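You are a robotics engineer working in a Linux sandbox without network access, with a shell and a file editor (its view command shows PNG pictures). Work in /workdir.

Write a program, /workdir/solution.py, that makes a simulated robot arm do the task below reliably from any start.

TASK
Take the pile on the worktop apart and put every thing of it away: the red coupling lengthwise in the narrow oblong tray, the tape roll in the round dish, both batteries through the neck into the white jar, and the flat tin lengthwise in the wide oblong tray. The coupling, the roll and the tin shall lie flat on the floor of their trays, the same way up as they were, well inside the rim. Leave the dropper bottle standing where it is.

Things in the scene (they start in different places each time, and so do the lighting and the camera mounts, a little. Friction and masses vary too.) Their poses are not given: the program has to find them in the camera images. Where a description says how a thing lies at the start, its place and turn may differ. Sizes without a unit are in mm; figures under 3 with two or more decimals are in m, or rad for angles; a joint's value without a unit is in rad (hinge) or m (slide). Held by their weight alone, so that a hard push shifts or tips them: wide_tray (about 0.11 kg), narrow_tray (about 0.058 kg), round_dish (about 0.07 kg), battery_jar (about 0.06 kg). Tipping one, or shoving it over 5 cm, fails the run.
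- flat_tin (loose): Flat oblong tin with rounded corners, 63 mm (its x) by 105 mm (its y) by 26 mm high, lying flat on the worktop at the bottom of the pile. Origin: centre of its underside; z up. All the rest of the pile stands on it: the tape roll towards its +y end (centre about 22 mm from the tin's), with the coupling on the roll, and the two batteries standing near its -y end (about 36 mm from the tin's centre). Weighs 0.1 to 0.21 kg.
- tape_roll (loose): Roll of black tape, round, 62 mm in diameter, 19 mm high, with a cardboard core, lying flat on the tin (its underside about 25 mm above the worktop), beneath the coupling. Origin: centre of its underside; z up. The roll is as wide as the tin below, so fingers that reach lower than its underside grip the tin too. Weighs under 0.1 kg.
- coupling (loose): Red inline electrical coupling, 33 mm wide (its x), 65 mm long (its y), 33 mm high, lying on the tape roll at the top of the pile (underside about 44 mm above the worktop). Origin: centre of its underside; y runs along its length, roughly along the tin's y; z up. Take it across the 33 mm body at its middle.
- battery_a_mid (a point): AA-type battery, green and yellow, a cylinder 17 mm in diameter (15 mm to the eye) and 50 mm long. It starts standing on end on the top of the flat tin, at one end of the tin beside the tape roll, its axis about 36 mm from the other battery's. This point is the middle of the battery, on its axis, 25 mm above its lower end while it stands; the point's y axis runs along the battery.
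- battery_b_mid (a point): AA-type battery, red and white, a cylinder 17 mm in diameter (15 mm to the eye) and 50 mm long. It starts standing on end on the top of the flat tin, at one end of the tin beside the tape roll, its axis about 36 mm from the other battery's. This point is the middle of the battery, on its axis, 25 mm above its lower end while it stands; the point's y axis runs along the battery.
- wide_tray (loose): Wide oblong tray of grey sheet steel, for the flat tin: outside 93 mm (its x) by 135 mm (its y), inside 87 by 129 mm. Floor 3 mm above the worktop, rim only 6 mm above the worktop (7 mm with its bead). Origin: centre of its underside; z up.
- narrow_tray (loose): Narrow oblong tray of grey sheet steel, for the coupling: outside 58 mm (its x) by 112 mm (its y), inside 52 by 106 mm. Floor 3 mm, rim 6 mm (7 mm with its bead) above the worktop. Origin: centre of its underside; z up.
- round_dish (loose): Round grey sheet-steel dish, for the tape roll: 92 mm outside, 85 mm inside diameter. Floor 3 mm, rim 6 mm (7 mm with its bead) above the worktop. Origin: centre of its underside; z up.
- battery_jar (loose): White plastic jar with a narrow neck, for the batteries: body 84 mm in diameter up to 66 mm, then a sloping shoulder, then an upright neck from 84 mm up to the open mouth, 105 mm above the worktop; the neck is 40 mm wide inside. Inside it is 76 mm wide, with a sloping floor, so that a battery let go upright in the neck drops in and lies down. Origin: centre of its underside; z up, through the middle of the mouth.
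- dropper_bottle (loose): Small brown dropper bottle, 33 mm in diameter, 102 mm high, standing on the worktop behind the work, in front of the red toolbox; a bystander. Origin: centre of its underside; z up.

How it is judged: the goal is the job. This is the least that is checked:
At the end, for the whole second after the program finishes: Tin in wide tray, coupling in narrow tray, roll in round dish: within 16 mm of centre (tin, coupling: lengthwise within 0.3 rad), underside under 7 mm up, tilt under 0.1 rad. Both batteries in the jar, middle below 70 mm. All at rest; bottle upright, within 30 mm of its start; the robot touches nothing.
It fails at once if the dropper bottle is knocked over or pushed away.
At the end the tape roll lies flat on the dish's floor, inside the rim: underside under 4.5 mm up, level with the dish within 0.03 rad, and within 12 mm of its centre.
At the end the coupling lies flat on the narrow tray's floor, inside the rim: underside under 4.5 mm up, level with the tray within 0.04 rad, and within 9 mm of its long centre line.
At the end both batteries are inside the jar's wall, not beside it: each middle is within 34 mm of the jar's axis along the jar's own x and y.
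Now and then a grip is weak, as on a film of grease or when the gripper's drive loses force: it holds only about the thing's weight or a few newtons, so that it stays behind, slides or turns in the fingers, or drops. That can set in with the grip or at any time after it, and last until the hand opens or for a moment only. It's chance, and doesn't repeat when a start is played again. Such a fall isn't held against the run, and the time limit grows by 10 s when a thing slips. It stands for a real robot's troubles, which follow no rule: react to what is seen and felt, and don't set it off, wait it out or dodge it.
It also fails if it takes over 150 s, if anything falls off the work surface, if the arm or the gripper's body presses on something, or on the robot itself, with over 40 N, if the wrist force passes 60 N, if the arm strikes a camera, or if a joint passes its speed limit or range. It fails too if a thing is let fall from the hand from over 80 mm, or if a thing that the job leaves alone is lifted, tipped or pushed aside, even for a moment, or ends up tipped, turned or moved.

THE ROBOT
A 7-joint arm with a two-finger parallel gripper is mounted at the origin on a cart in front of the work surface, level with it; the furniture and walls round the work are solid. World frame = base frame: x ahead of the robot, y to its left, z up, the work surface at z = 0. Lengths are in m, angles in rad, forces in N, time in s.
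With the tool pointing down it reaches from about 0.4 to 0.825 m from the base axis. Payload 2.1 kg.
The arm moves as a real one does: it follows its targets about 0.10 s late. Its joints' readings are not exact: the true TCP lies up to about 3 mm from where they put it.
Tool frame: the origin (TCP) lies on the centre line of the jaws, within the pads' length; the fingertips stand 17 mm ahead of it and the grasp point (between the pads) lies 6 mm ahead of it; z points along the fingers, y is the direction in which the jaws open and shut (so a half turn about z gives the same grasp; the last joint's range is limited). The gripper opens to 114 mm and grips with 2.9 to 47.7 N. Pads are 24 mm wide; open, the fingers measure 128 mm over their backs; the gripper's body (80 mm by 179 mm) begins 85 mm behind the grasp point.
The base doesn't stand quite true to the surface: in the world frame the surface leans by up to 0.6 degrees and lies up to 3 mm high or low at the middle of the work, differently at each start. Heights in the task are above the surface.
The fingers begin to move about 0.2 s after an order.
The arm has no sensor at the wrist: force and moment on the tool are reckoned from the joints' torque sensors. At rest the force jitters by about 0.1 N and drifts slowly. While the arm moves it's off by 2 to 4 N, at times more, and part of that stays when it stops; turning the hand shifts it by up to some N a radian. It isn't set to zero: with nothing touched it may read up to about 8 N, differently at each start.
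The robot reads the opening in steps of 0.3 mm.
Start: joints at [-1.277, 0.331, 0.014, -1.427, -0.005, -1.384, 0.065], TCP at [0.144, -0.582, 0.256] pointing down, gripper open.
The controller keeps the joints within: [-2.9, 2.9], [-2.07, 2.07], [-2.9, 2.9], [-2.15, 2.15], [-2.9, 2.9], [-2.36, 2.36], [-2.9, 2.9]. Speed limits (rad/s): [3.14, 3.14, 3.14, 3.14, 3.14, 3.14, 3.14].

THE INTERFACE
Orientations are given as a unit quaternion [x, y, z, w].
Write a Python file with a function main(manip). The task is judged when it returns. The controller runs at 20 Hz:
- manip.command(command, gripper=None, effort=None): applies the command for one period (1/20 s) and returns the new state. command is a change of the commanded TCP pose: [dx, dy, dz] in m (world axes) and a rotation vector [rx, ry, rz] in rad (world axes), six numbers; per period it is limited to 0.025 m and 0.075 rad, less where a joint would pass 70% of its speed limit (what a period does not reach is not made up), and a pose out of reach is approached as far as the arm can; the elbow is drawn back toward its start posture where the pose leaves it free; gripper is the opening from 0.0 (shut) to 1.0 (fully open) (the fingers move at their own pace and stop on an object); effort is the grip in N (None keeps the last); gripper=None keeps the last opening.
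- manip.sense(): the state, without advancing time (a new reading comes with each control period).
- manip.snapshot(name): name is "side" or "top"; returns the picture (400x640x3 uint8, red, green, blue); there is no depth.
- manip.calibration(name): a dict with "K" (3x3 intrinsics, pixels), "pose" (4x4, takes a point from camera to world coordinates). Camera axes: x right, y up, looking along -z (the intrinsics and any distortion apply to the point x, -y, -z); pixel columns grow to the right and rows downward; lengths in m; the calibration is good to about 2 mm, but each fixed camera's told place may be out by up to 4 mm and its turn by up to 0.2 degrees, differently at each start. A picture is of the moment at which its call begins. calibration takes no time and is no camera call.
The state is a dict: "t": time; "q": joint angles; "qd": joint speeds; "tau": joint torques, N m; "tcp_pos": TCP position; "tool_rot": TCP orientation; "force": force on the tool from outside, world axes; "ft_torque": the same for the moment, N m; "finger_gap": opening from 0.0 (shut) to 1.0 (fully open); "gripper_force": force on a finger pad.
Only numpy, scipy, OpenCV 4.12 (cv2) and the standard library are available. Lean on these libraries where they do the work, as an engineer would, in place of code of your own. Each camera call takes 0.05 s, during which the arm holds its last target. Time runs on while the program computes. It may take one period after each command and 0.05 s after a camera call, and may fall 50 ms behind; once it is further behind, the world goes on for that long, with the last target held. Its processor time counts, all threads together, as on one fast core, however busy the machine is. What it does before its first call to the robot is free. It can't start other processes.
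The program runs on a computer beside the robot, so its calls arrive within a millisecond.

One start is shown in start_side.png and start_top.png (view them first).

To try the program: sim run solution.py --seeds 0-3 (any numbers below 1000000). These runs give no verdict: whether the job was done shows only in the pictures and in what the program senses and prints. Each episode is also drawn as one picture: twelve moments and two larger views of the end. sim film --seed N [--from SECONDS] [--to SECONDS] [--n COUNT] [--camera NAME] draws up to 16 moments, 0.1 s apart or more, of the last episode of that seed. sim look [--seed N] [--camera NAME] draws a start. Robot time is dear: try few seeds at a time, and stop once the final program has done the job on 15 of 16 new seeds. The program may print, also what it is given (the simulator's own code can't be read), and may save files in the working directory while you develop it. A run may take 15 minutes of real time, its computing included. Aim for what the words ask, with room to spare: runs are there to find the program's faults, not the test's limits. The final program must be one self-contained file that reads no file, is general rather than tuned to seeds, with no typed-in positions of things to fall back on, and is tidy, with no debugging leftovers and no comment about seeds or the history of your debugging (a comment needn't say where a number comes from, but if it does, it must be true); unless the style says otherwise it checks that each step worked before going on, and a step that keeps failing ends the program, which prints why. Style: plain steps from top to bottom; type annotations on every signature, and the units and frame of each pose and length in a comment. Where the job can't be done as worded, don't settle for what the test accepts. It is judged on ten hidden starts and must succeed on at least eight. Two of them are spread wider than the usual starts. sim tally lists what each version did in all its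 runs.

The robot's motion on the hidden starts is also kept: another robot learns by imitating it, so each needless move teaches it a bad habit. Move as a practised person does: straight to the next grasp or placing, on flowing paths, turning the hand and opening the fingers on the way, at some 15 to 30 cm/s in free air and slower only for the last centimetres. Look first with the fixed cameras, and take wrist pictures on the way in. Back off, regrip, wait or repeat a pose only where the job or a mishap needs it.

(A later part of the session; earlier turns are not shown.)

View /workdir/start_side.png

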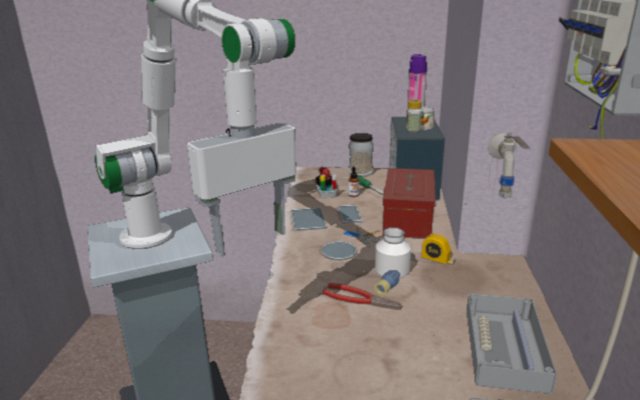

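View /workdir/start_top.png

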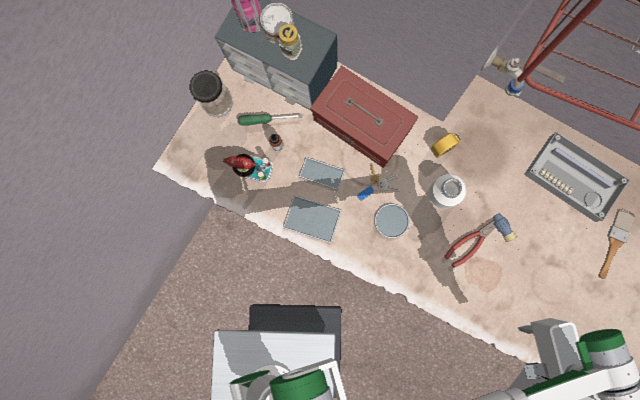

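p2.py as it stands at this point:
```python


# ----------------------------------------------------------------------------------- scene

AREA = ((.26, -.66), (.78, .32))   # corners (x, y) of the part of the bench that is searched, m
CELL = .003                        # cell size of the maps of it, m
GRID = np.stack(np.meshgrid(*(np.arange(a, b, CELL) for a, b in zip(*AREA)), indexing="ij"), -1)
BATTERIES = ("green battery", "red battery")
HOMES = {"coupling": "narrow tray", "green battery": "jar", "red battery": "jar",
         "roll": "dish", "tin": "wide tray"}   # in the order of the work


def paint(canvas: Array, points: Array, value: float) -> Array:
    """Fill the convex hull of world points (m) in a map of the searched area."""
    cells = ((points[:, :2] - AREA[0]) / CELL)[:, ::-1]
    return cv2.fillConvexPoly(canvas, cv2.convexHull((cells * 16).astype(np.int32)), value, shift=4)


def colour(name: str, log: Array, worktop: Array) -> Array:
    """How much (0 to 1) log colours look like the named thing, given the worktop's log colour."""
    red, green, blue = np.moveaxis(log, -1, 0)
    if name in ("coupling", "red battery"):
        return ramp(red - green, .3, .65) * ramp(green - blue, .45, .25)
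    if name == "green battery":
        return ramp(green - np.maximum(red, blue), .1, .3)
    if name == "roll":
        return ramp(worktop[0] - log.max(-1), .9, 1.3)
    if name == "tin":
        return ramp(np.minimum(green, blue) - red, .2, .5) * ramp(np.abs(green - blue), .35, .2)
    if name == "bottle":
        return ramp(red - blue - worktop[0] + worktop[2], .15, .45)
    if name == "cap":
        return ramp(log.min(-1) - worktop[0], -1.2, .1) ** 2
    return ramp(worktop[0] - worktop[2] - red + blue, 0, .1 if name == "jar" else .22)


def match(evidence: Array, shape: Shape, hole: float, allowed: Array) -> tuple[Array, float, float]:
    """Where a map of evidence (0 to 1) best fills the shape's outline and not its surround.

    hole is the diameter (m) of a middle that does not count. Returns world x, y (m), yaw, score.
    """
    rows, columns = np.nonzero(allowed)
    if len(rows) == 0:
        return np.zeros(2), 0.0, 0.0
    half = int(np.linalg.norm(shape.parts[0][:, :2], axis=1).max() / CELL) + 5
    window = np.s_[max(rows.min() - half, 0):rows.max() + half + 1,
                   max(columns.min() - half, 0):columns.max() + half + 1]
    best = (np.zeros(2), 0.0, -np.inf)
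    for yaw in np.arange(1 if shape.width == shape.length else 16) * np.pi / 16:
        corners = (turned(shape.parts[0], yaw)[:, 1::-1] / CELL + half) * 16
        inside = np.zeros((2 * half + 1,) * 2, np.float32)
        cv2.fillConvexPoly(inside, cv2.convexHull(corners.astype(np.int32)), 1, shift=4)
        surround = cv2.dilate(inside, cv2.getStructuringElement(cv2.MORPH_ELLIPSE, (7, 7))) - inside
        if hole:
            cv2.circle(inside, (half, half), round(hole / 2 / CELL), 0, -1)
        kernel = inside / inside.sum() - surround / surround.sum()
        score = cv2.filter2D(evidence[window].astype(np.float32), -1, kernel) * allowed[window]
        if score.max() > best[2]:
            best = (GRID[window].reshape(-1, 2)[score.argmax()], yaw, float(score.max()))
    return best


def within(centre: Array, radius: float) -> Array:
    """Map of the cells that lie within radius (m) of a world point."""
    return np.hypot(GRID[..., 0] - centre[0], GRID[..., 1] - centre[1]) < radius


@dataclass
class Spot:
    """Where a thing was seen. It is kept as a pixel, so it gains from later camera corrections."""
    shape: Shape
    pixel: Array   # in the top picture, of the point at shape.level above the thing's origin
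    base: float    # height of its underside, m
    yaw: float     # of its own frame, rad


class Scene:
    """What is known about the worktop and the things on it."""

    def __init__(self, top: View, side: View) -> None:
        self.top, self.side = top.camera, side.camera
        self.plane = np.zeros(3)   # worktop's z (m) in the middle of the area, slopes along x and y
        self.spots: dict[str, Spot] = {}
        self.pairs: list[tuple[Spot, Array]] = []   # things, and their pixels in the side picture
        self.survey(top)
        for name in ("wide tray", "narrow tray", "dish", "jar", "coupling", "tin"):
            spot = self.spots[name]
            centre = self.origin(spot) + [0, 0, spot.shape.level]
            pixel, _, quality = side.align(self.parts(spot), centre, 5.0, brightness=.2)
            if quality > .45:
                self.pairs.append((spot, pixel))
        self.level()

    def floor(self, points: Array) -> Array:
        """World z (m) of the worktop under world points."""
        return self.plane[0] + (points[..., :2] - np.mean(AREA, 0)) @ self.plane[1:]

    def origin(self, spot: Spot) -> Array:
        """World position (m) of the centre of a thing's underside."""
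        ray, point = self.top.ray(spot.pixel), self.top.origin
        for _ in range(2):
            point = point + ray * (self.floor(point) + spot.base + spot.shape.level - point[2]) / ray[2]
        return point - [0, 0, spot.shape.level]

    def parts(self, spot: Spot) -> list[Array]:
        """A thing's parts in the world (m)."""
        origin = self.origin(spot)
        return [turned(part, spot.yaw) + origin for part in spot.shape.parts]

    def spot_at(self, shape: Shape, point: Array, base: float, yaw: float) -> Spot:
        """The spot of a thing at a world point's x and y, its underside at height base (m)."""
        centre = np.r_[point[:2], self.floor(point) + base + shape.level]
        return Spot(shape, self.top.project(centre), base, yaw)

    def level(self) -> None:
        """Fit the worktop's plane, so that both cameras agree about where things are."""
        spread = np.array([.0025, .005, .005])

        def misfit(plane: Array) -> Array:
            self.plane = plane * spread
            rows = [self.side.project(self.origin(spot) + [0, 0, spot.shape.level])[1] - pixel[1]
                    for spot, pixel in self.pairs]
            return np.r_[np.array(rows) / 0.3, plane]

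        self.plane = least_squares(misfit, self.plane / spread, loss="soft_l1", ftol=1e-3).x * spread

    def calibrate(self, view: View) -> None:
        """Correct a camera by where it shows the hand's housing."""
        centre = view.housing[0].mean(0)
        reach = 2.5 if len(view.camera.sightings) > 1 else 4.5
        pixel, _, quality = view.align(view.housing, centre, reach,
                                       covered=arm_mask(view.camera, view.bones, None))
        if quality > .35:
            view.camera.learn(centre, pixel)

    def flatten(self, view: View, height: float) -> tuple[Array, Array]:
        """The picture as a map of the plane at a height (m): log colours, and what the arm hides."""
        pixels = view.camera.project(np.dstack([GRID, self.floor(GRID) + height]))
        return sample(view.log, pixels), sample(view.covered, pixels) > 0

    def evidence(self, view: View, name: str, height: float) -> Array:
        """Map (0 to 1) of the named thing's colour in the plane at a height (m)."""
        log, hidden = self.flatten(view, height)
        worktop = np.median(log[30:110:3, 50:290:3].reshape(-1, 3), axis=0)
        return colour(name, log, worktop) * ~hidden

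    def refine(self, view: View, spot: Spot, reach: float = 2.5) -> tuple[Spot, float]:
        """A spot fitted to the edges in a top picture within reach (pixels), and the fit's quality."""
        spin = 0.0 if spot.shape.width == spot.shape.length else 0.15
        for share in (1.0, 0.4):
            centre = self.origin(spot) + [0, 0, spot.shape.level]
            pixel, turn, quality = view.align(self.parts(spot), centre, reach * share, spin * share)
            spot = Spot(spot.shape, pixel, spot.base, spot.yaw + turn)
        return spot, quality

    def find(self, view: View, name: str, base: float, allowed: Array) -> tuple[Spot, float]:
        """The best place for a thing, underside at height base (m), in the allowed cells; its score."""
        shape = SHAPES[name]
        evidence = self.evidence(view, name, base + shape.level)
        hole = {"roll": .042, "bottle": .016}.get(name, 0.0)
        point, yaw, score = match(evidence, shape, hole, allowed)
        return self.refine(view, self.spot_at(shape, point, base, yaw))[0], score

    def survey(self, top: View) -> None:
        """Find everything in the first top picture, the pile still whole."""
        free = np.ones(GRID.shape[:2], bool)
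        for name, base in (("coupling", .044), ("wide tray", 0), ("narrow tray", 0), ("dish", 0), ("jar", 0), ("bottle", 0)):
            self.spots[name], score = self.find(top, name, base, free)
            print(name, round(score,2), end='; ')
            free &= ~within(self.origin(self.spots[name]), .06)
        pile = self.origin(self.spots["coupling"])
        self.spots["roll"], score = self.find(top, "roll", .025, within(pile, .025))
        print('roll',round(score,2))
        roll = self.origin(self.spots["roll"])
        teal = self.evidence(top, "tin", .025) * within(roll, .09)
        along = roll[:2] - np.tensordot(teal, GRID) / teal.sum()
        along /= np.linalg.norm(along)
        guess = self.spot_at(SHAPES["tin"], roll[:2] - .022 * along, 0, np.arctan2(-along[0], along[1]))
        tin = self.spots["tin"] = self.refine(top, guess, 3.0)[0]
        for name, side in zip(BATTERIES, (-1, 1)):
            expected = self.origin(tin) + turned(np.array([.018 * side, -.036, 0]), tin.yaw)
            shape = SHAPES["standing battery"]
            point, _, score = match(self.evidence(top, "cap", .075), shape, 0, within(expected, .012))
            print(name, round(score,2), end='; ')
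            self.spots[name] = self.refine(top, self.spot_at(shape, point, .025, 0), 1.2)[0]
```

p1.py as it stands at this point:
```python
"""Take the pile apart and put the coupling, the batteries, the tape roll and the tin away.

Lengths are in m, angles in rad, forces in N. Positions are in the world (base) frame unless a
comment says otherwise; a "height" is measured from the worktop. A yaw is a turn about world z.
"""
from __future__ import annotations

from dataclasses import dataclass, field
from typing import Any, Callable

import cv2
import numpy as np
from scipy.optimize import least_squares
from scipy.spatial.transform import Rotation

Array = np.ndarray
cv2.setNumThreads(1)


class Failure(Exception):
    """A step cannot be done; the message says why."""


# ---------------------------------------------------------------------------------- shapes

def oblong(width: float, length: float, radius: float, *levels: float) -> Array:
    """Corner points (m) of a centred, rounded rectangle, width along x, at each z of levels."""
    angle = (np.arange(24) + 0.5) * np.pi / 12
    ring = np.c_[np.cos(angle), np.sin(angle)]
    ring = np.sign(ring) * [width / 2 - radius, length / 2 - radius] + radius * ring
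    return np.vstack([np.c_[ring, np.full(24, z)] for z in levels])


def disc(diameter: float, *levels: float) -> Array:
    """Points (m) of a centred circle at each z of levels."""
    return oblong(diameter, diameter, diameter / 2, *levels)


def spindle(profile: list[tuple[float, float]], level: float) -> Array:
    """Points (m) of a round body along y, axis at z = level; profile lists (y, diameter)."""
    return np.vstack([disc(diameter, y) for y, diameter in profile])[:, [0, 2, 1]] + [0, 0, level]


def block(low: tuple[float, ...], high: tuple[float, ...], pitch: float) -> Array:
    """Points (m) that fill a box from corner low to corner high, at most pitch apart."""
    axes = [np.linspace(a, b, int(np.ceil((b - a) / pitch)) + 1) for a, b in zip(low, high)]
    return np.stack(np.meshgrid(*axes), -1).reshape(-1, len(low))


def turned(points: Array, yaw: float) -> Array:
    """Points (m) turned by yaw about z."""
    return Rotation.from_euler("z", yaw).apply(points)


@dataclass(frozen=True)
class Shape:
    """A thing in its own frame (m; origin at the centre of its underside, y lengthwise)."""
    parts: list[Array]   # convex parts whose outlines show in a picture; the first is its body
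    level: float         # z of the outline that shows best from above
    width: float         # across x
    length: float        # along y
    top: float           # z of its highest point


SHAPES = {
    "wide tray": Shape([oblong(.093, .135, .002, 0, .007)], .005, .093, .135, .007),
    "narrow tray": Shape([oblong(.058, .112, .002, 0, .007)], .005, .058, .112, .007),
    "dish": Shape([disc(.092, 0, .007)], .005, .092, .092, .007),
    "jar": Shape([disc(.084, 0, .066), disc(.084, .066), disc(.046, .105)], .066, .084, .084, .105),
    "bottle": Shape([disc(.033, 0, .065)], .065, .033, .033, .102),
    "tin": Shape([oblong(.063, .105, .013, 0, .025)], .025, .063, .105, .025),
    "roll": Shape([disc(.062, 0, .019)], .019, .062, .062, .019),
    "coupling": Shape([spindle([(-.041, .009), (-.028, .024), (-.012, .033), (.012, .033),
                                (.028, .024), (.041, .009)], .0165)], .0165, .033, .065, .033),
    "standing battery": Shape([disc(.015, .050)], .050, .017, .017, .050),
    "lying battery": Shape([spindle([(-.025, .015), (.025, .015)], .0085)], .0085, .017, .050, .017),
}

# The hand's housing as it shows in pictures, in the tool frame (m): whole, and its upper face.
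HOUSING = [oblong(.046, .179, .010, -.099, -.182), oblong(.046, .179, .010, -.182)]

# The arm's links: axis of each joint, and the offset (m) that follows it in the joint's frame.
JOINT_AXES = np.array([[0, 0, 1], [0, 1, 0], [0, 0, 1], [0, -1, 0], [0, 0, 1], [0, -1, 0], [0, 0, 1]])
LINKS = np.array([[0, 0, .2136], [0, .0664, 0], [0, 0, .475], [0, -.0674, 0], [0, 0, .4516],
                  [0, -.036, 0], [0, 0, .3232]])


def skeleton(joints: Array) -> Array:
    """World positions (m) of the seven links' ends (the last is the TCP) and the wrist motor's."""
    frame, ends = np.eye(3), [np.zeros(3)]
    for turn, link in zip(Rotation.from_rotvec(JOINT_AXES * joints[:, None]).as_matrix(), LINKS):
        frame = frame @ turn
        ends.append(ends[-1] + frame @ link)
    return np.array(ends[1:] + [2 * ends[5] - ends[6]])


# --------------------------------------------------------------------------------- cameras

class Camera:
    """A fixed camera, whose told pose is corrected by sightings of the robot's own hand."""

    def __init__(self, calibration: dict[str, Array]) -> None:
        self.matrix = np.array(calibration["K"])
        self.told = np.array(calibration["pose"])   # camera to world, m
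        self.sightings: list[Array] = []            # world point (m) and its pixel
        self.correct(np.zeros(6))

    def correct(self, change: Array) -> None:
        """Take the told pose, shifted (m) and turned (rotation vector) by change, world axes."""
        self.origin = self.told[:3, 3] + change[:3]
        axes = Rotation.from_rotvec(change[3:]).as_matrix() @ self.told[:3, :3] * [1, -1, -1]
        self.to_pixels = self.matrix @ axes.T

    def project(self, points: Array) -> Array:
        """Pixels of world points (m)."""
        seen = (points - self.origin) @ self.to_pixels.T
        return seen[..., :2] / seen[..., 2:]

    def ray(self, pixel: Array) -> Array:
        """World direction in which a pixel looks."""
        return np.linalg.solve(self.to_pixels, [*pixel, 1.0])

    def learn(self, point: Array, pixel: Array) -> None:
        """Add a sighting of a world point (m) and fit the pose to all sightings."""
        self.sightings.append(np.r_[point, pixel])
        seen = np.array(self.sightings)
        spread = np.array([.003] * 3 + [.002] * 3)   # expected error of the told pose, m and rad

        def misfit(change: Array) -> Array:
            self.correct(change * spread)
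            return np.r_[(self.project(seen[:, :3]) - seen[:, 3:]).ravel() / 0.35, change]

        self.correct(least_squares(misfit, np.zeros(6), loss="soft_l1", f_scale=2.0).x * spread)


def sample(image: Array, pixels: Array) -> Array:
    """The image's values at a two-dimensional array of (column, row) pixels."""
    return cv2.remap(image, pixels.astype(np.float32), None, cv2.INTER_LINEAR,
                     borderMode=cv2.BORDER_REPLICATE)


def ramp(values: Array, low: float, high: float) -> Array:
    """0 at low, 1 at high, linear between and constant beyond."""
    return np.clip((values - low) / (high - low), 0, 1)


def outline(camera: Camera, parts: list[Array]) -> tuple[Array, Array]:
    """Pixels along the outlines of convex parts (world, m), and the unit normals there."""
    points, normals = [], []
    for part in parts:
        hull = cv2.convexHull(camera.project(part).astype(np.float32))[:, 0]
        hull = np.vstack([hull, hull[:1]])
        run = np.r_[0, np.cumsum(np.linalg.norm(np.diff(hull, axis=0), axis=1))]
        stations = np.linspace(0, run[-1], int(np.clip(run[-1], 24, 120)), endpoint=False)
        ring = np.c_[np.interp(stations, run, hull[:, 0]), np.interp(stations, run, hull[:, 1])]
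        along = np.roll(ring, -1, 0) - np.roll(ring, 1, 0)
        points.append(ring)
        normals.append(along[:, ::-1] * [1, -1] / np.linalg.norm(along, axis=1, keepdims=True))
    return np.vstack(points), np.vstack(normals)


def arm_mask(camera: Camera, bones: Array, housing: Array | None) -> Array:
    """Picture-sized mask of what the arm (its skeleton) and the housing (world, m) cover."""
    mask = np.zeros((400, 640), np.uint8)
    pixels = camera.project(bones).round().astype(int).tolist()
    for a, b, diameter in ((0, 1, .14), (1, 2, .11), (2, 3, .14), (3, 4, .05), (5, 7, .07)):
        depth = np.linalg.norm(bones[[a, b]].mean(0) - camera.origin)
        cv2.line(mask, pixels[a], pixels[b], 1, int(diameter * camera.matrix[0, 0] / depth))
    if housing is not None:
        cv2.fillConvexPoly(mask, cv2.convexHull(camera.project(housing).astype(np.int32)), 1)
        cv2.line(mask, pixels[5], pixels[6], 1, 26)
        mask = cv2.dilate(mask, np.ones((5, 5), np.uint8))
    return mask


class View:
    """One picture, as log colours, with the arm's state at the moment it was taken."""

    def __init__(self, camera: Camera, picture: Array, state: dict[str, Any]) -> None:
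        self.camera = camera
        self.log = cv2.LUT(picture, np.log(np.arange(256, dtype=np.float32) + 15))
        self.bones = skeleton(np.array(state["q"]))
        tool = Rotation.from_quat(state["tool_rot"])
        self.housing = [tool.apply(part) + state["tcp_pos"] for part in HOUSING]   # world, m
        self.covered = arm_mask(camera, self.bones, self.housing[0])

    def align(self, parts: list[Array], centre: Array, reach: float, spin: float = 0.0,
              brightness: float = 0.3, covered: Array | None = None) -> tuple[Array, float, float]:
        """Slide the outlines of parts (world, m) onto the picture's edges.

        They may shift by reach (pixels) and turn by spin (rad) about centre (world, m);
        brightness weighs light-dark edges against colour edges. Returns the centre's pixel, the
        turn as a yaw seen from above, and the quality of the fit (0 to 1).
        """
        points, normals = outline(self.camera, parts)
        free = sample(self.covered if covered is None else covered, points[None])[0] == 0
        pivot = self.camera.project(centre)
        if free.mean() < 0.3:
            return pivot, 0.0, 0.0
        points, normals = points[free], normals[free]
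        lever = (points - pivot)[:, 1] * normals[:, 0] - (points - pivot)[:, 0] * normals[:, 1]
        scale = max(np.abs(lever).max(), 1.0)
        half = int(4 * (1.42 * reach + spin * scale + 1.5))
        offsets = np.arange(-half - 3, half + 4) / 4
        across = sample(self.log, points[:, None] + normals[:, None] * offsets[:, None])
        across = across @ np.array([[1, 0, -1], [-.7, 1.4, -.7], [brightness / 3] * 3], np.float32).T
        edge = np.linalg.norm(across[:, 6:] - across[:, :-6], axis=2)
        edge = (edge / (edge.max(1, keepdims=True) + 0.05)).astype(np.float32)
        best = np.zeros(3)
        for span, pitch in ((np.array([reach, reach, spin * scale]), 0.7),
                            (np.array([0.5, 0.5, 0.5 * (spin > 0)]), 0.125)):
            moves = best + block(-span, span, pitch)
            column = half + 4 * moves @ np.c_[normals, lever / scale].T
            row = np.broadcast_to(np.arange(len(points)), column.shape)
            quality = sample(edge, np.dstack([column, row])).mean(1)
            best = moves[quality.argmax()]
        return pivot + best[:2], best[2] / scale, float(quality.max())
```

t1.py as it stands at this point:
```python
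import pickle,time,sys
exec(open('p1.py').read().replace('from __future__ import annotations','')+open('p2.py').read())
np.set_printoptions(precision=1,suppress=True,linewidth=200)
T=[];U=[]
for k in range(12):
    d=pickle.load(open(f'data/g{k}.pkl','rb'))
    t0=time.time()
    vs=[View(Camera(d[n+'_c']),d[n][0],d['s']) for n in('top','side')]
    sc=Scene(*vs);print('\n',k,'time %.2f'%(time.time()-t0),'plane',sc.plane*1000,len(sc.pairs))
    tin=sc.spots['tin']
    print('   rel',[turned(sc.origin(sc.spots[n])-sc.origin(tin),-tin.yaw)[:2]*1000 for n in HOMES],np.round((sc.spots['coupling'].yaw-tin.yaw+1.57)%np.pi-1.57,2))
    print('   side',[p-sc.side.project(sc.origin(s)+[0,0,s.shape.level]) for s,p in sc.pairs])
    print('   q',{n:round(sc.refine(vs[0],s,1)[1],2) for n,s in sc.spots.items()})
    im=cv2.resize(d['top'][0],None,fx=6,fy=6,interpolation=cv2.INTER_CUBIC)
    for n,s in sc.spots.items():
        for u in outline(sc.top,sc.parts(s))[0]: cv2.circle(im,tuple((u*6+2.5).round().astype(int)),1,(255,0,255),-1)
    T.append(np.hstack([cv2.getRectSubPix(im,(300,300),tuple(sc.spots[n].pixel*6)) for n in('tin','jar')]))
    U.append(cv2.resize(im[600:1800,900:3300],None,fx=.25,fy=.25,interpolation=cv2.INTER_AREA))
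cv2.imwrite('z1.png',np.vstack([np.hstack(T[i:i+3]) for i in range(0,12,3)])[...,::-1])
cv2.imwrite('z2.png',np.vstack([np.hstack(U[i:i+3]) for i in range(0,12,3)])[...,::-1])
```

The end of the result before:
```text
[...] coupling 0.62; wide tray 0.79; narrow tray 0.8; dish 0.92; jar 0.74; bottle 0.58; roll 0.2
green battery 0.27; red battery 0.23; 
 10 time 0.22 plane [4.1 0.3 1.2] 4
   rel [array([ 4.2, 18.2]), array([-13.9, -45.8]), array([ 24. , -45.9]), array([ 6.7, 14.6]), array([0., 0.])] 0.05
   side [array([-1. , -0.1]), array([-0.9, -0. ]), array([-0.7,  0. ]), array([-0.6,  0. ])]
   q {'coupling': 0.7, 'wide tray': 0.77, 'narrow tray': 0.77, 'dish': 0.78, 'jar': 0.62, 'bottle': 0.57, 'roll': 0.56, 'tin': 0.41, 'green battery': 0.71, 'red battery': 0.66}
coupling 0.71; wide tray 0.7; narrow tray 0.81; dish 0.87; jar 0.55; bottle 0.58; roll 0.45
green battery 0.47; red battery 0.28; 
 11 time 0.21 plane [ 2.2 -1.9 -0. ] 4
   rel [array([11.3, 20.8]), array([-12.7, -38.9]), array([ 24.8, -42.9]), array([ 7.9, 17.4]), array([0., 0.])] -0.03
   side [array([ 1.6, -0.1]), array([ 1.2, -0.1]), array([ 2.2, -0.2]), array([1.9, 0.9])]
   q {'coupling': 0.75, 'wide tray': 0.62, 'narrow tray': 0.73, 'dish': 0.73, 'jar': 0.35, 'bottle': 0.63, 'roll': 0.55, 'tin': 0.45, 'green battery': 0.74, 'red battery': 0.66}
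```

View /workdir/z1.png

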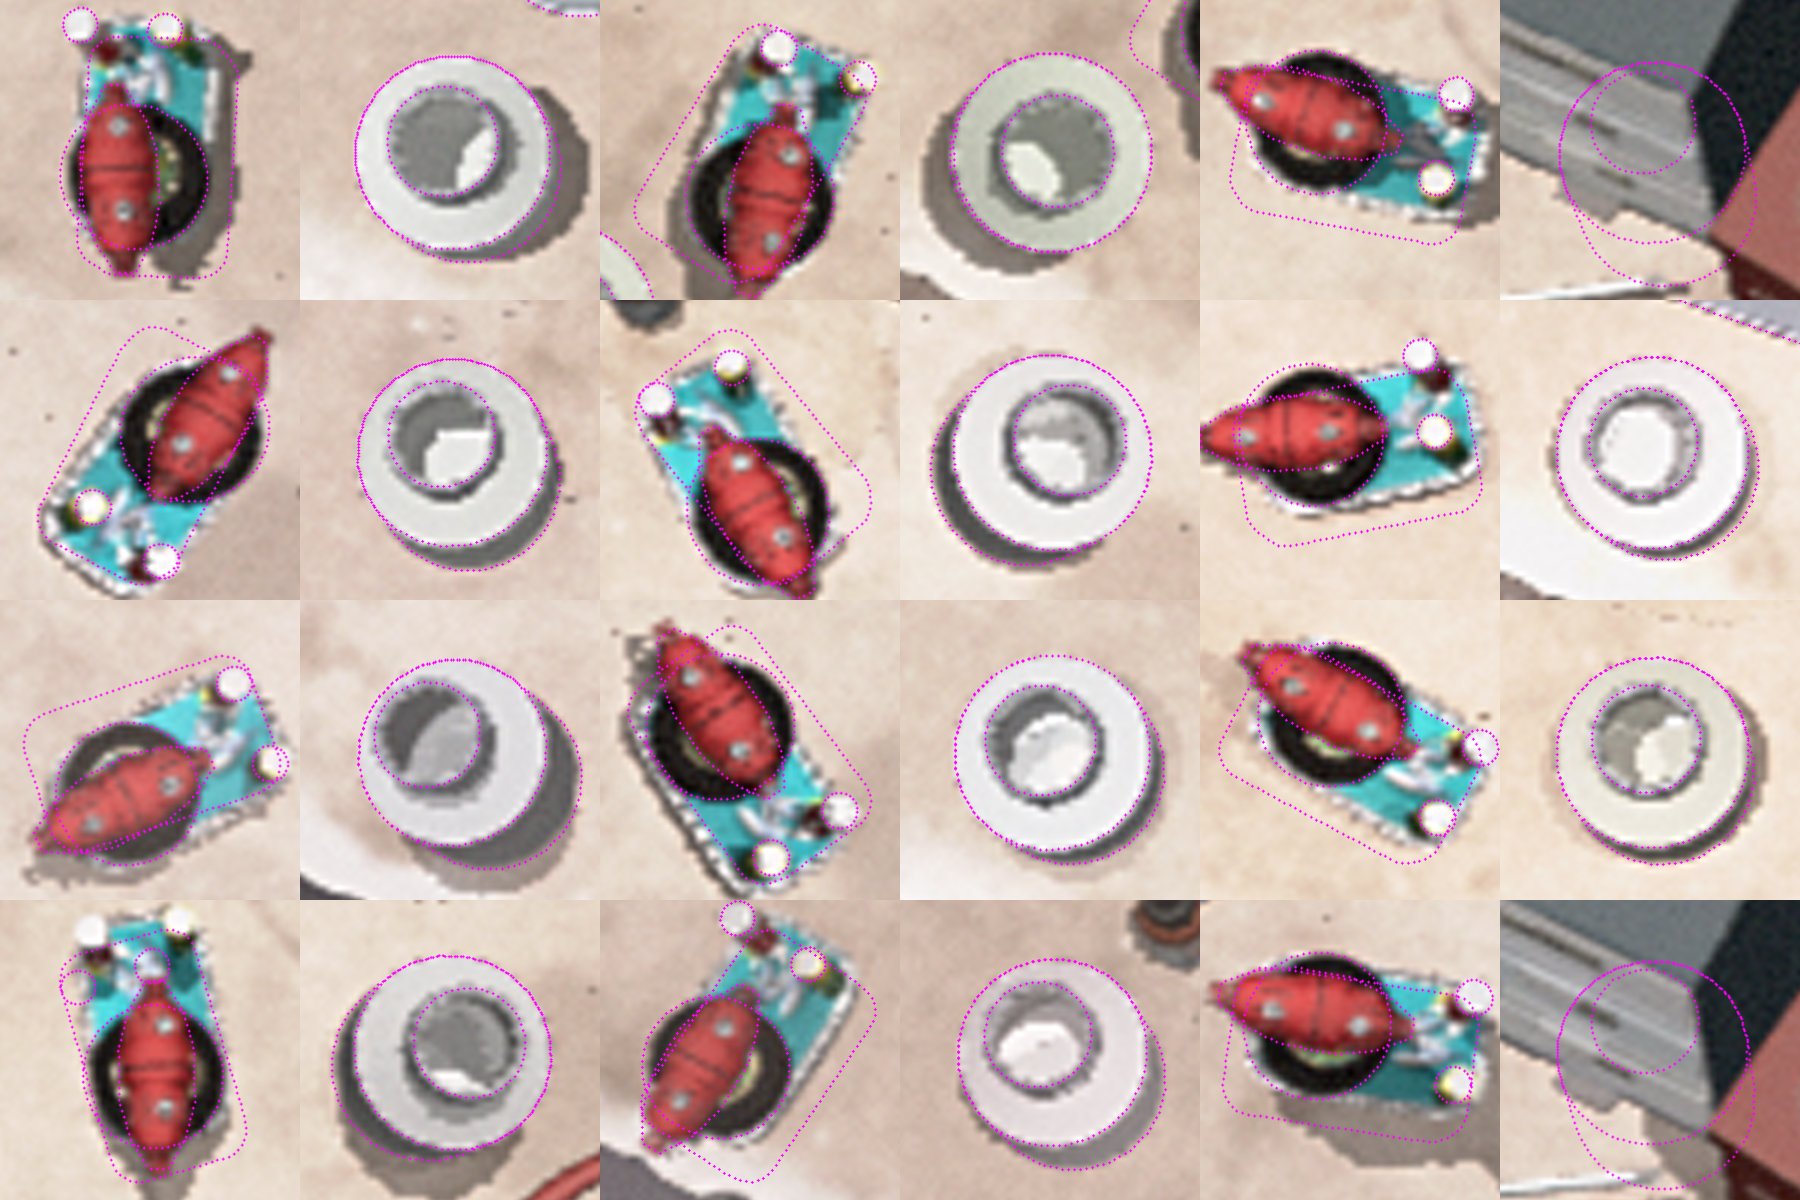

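```bash
cd /workdir; python3 - <<'E'
s=open('p2.py').read()
s=s.replace('''        return ramp(worktop[0] - log.max(-1), .9, 1.3)''','''        light = np.maximum(np.maximum(red, green), blue)
        return ramp((worktop[0] - light) / (worktop[0] - np.percentile(light[::2, ::2], .3)), .55, .75)''')
a=s.index('    def find(');
s=s[:a]+'''    def find(self, view: View, name: str, base: float, allowed: Array) -> Spot | None:
        """Search the allowed cells for a thing whose underside is at about height base (m)."""
        shape = SHAPES[name]
        evidence = self.evidence(view, name, base + shape.level)
        for _ in range(4):
            point, yaw, score = match(evidence, shape, HOLES.get(name, 0.0), allowed)
            if score < .25:
                break
            spot, quality = self.refine(view, self.spot_at(shape, point, base, yaw))
            print(name,round(score,2),round(quality,2),end='; ')
            if quality > .45:
                return spot
            allowed = allowed & ~within(point, shape.width / 2)
        return None

    def survey(self, top: View) -> None:
        """Find everything in the first top picture, the pile still whole."""
        free = np.ones(GRID.shape[:2], bool)
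        for name, base in (("coupling", .044), ("roll", .025), ("wide tray", 0), ("narrow tray", 0),
                           ("dish", 0), ("jar", 0), ("bottle", 0)):
            allowed = within(self.origin(self.spots["coupling"]), .025) if name == "roll" else free
            spot = self.find(top, name, base, allowed)
            if spot is None:
                raise Failure(f"the {name} is not to be seen")
            self.spots[name] = spot
            free &= ~within(self.origin(spot), .055)

        # The tin is mostly covered. Its bare lid shows roughly which way it points from the roll,
        # and the pair of battery caps, 58 mm from the roll's centre, shows it exactly.
        roll = self.origin(self.spots["roll"])
        lid = self.evidence(top, "tin", .025) * within(roll, .09)
        along = roll[:2] - np.tensordot(lid, GRID) / lid.sum()
        caps, shape = self.evidence(top, "cap", .075), SHAPES["standing battery"]
        pairs = []
        for yaw in np.arctan2(-along[0], along[1]) + np.linspace(-.3, .3, 7):
            expected = roll + turned(np.array([[-.018, -.058, 0], [.018, -.058, 0]]), yaw)
            pairs.append([match(caps, shape, 0, within(point, .008)) for point in expected])
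        for name, (point, _, _) in zip(BATTERIES, max(pairs, key=lambda two: two[0][2] + two[1][2])):
            self.spots[name] = self.refine(top, self.spot_at(shape, point, .025, 0), 1.2)[0]
        along = roll - np.mean([self.origin(self.spots[name]) for name in BATTERIES], axis=0)
        self.spots["tin"] = self.spot_at(SHAPES["tin"], roll - along * 22 / 58, 0,
                                         np.arctan2(-along[0], along[1]))
'''
s=s.replace('''BATTERIES = (''','''HOLES = {"roll": .042, "bottle": .016}   # diameter of the middle that has another colour, m
BATTERIES = (''')
s=s.replace("if quality > .45:\n                self.pairs","print(name,round(quality,2),end='|')\n            if quality > .3:\n                self.pairs")
open('p2.py','w').write(s)
s=open('p1.py').read()
s=s.replace("Shape([oblong(.063, .105, .013, 0, .025)]","Shape([oblong(.058, .100, .011, .025)]")
open('p1.py','w').write(s)
s=open('t1.py').read()
s=s.replace("    U.append(cv2.resize(im[600","""    im=cv2.resize(d['side'][0],None,fx=6,fy=6,interpolation=cv2.INTER_CUBIC)
    for s,p in sc.pairs:
        for u in outline(sc.side,sc.parts(s))[0]+p-sc.side.project(sc.origin(s)+[0,0,s.shape.level]): cv2.circle(im,tuple((u*6+2.5).round().astype(int)),1,(255,0,255),-1)
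    U.append(np.hstack([cv2.getRectSubPix(im,(300,300),tuple(sc.side.project(sc.origin(sc.spots[n])+[0,0,.05])*6)) for n in('tin','jar')]))
    (cv2.resize(im[600""")
s=s.replace("    print('   q'","    #")
open('t1.py','w').write(s)
E
python3 t1.py
```

View /workdir/z1.png

View /workdir/z2.png

```text
coupling 0.73 0.72; roll 0.51 0.54; wide tray 0.75 0.75; narrow tray 0.82 0.75; dish 0.85 0.76; jar 0.78 0.66; bottle 0.59 0.52; wide tray 0.56|narrow tray 0.7|dish 0.66|jar 0.44|coupling 0.6|tin 0.4|
 0 time 0.23 plane [0.4 1.3 7.4] 6
   rel [array([ 0.1, 28. ]), array([-18.6, -35.6]), array([ 18.5, -36.6]), array([-0. , 22.1]), array([0., 0.])] 0.14
   side [array([-1.8,  0. ]), array([-1.4, -0. ]), array([-1.6,  0. ]), array([-1.4,  0.1]), array([-1.7,  0.1]), array([-4.2, -1.6])]
coupling 0.71 0.72; roll 0.51 0.55; wide tray 0.9 0.76; narrow tray 0.78 0.75; dish 0.92 0.76; jar 0.77 0.68; bottle 0.6 0.55; wide tray 0.63|narrow tray 0.51|dish 0.4|jar 0.44|coupling 0.51|tin 0.6|
 1 time 0.22 plane [-2.9 -0.8 -5.5] 6
   rel [array([-1.6, 24.5]), array([-17.9, -35.4]), array([ 17.9, -36.1]), array([-0. , 21.8]), array([0., 0.])] 0.13
   side [array([2.3, 0.1]), array([2.1, 0.3]), array([ 2.8, -0.1]), array([ 2.7, -0.3]), array([3.2, 0.5]), array([ 1.9, -0.2])]
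coupling 0.73 0.78; roll 0.58 0.56; wide tray 0.83 0.73; narrow tray 0.69 0.69; dish 0.84 0.7; jar 0.62 0.32; jar 0.52 0.59; bottle 0.58 0.61; wide tray 0.55|narrow tray 0.67|dish 0.58|jar 0.42|coupling 0.61|tin 0.43|
 2 time 0.22 plane [ 2.8  4.4 10. ] 6
   rel [array([ 0.2, 23.9]), array([-18.7, -36.9]), array([ 18.8, -37.5]), array([-0. , 22.7]), array([0., 0.])] -0.14
   side [array([-1.1, -0.1]), array([-1.3,  0.2]), array([-0.9, -0.1]), array([-1.6, -0.2]), array([-2.3,  1.6]), array([-0.7, -1.8])]
coupling 0.74 0.78; roll 0.58 0.56; wide tray 0.67 0.7; narrow tray 0.68 0.74; dish 0.73 0.72; jar 0.82 0.63; bottle 0.59 0.47; wide tray 0.63|narrow tray 0.66|dish 0.64|jar 0.4|coupling 0.53|tin 0.54|
 3 time 0.23 plane [-4.3 -0.3  0.1] 6
   rel [array([ 0.3, 25. ]), array([-18.4, -38. ]), array([ 18.4, -39.9]), array([ 0. , 23.8]), array([0., 0.])] 0.05
   side [array([0.4, 0.1]), array([ 0.5, -0.1]), array([ 0.1, -0. ]), array([0.6, 0.1]), array([0.3, 0.6]), array([-1.3, -1.3])]
coupling 0.73 0.72; roll 0.47 0.57; wide tray 0.6 0.59; narrow tray 0.72 0.73; dish 0.76 0.68; jar 0.73 0.62; bottle 0.59 0.6; wide tray 0.63|narrow tray 0.68|dish 0.66|jar 0.44|coupling 0.64|tin 0.49|
 4 time 0.22 plane [ 1.7 -1.6 -0.9] 6
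   rel [array([ 1.6, 25.2]), array([-17.5, -33.2]), array([ 17.5, -35.6]), array([ 0., 21.]), array([0., 0.])] 0.06
   side [array([ 1. , -0.1]), array([ 1.5, -0. ]), array([ 0.4, -0.4]), array([ 1.9, -0.2]), array([1.6, 0.3]), array([-1.2,  0.5])]
coupling 0.77 0.73; roll 0.61 0.56; wide tray 0.68 0.61; narrow tray 0.67 0.67; dish 0.66 0.67; jar 0.65 0.56; bottle 0.6 0.61; wide tray 0.61|narrow tray 0.67|dish 0.59|jar 0.44|coupling 0.6|tin 0.46|
 5 time 0.22 plane [ 1.7  0.1 14.6] 6
   rel [array([-4.3, 25.5]), array([-17.3, -38.5]), array([ 17.5, -36.6]), array([-0.1, 22.9]), array([0., 0.])] -0.09
   side [array([0.5, 0.2]), array([-0.4, -0.2]), array([-0.3, -0.5]), array([-0.9,  0.1]), array([1.5, 1. ]), array([-5.3, -2.2])]
coupling 0.53 0.71; roll 0.5 0.62; wide tray 0.69 0.68; narrow tray 0.65 0.62; dish 0.73 0.63; jar 0.67 0.61; bottle 0.56 0.51; wide tray 0.64|narrow tray 0.63|dish 0.63|jar 0.47|coupling 0.53|tin 0.53|
 6 time 0.23 plane [ 6.2 -1.1  0.5] 6
   rel [array([-1.8, 26.8]), array([-18.5, -34.3]), array([ 18.5, -37.8]), array([-0., 22.]), array([0., 0.])] -0.05
   side [array([0.1, 0.1]), array([ 0.7, -0. ]), array([ 0.8, -0.2]), array([0.9, 0.1]), array([1.9, 0.1]), array([ 1.2, -0.4])]
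coupling 0.74 0.74; roll 0.58 0.56; wide tray 0.77 0.72; narrow tray 0.67 0.67; dish 0.83 0.7; jar 0.81 0.67; bottle 0.61 0.57; wide tray 0.36|narrow tray 0.46|dish 0.55|jar 0.36|coupling 0.59|tin 0.42|
 7 time 0.24 plane [-0.8  1.8 -3.3] 6
   rel [array([-1.7, 25.9]), array([-17.4, -37.2]), array([ 17.4, -35. ]), array([ 0. , 22.1]), array([0., 0.])] 0.06
   side [array([-1.8, -0.1]), array([-1.9,  0.5]), array([-2.2,  0. ]), array([-1.9,  0.1]), array([-1.8,  0.1]), array([-0.5, -1.9])]
coupling 0.74 0.72; roll 0.55 0.54; wide tray 0.67 0.72; narrow tray 0.63 0.73; dish 0.56 0.67; jar 0.72 0.61; bottle 0.59 0.55; wide tray 0.55|narrow tray 0.57|dish 0.62|jar 0.46|coupling 0.54|tin 0.5|
 8 time 0.23 plane [-3.1 -3.9 -4.1] 6
   rel [array([ 1.7, 26.7]), array([-17.6, -36.6]), array([ 17.6, -36.2]), array([ 0. , 22.2]), array([0., 0.])] 0.05
   side [array([1.4, 0.1]), array([1.2, 0.3]), array([ 1.3, -0.1]), array([ 1.4, -0. ]), array([1.3, 1.6]), array([ 2.5, -2. ])]
coupling 0.75 0.74; roll 0.5 0.58; wide tray 0.86 0.7; narrow tray 0.84 0.72; dish 0.88 0.71; jar 0.76 0.63; bottle 0.59 0.61; wide tray 0.5|narrow tray 0.43|dish 0.54|jar 0.39|coupling 0.57|tin 0.46|
 9 time 0.22 plane [-1.2 -7.5 -4. ] 6
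   rel [array([-1.9, 25.4]), array([-19.3, -35.3]), array([ 19.4, -38.2]), array([-0. , 22.5]), array([0., 0.])] -0.08
   side [array([-4.7,  0.2]), array([-1.7,  0.3]), array([-3.4, -0.5]), array([-3.5,  0.7]), array([-0.3, -0.4]), array([-4.6, -0.1])]
coupling 0.62 0.69; roll 0.54 0.55; wide tray 0.79 0.77; narrow tray 0.8 0.77; dish 0.92 0.77; jar 0.74 0.61; bottle 0.58 0.61; wide tray 0.64|narrow tray 0.66|dish 0.56|jar 0.37|coupling 0.58|tin 0.43|
 10 time 0.22 plane [4.2 1.1 1.1] 6
   rel [array([-2.1, 26.5]), array([-19.3, -37.9]), array([ 19.2, -37. ]), array([-0. , 22.9]), array([0., 0.])] 0.06
   side [array([-1. , -0.1]), array([-0.9,  0. ]), array([-0.7,  0. ]), array([-1.1, -0.2]), array([-0.6,  0. ]), array([-2.4,  0.1])]
coupling 0.71 0.75; roll 0.52 0.53; wide tray 0.7 0.62; narrow tray 0.81 0.73; dish 0.87 0.72; jar 0.55 0.35; jar 0.54 0.55; bottle 0.58 0.49; wide tray 0.65|narrow tray 0.64|dish 0.6|jar 0.42|coupling 0.66|tin 0.46|
 11 time 0.23 plane [ 2.6 -1.3  1.5] 6
   rel [array([ 3.3, 25.6]), array([-18.8, -34.8]), array([ 18.8, -37.6]), array([-0. , 22.1]), array([0., 0.])] -0.0
   side [array([1.6, 0.1]), array([1.2, 0. ]), array([ 2.2, -0.2]), array([ 0.8, -0.3]), array([1.9, 1. ]), array([ 3.8, -0.1])]
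```

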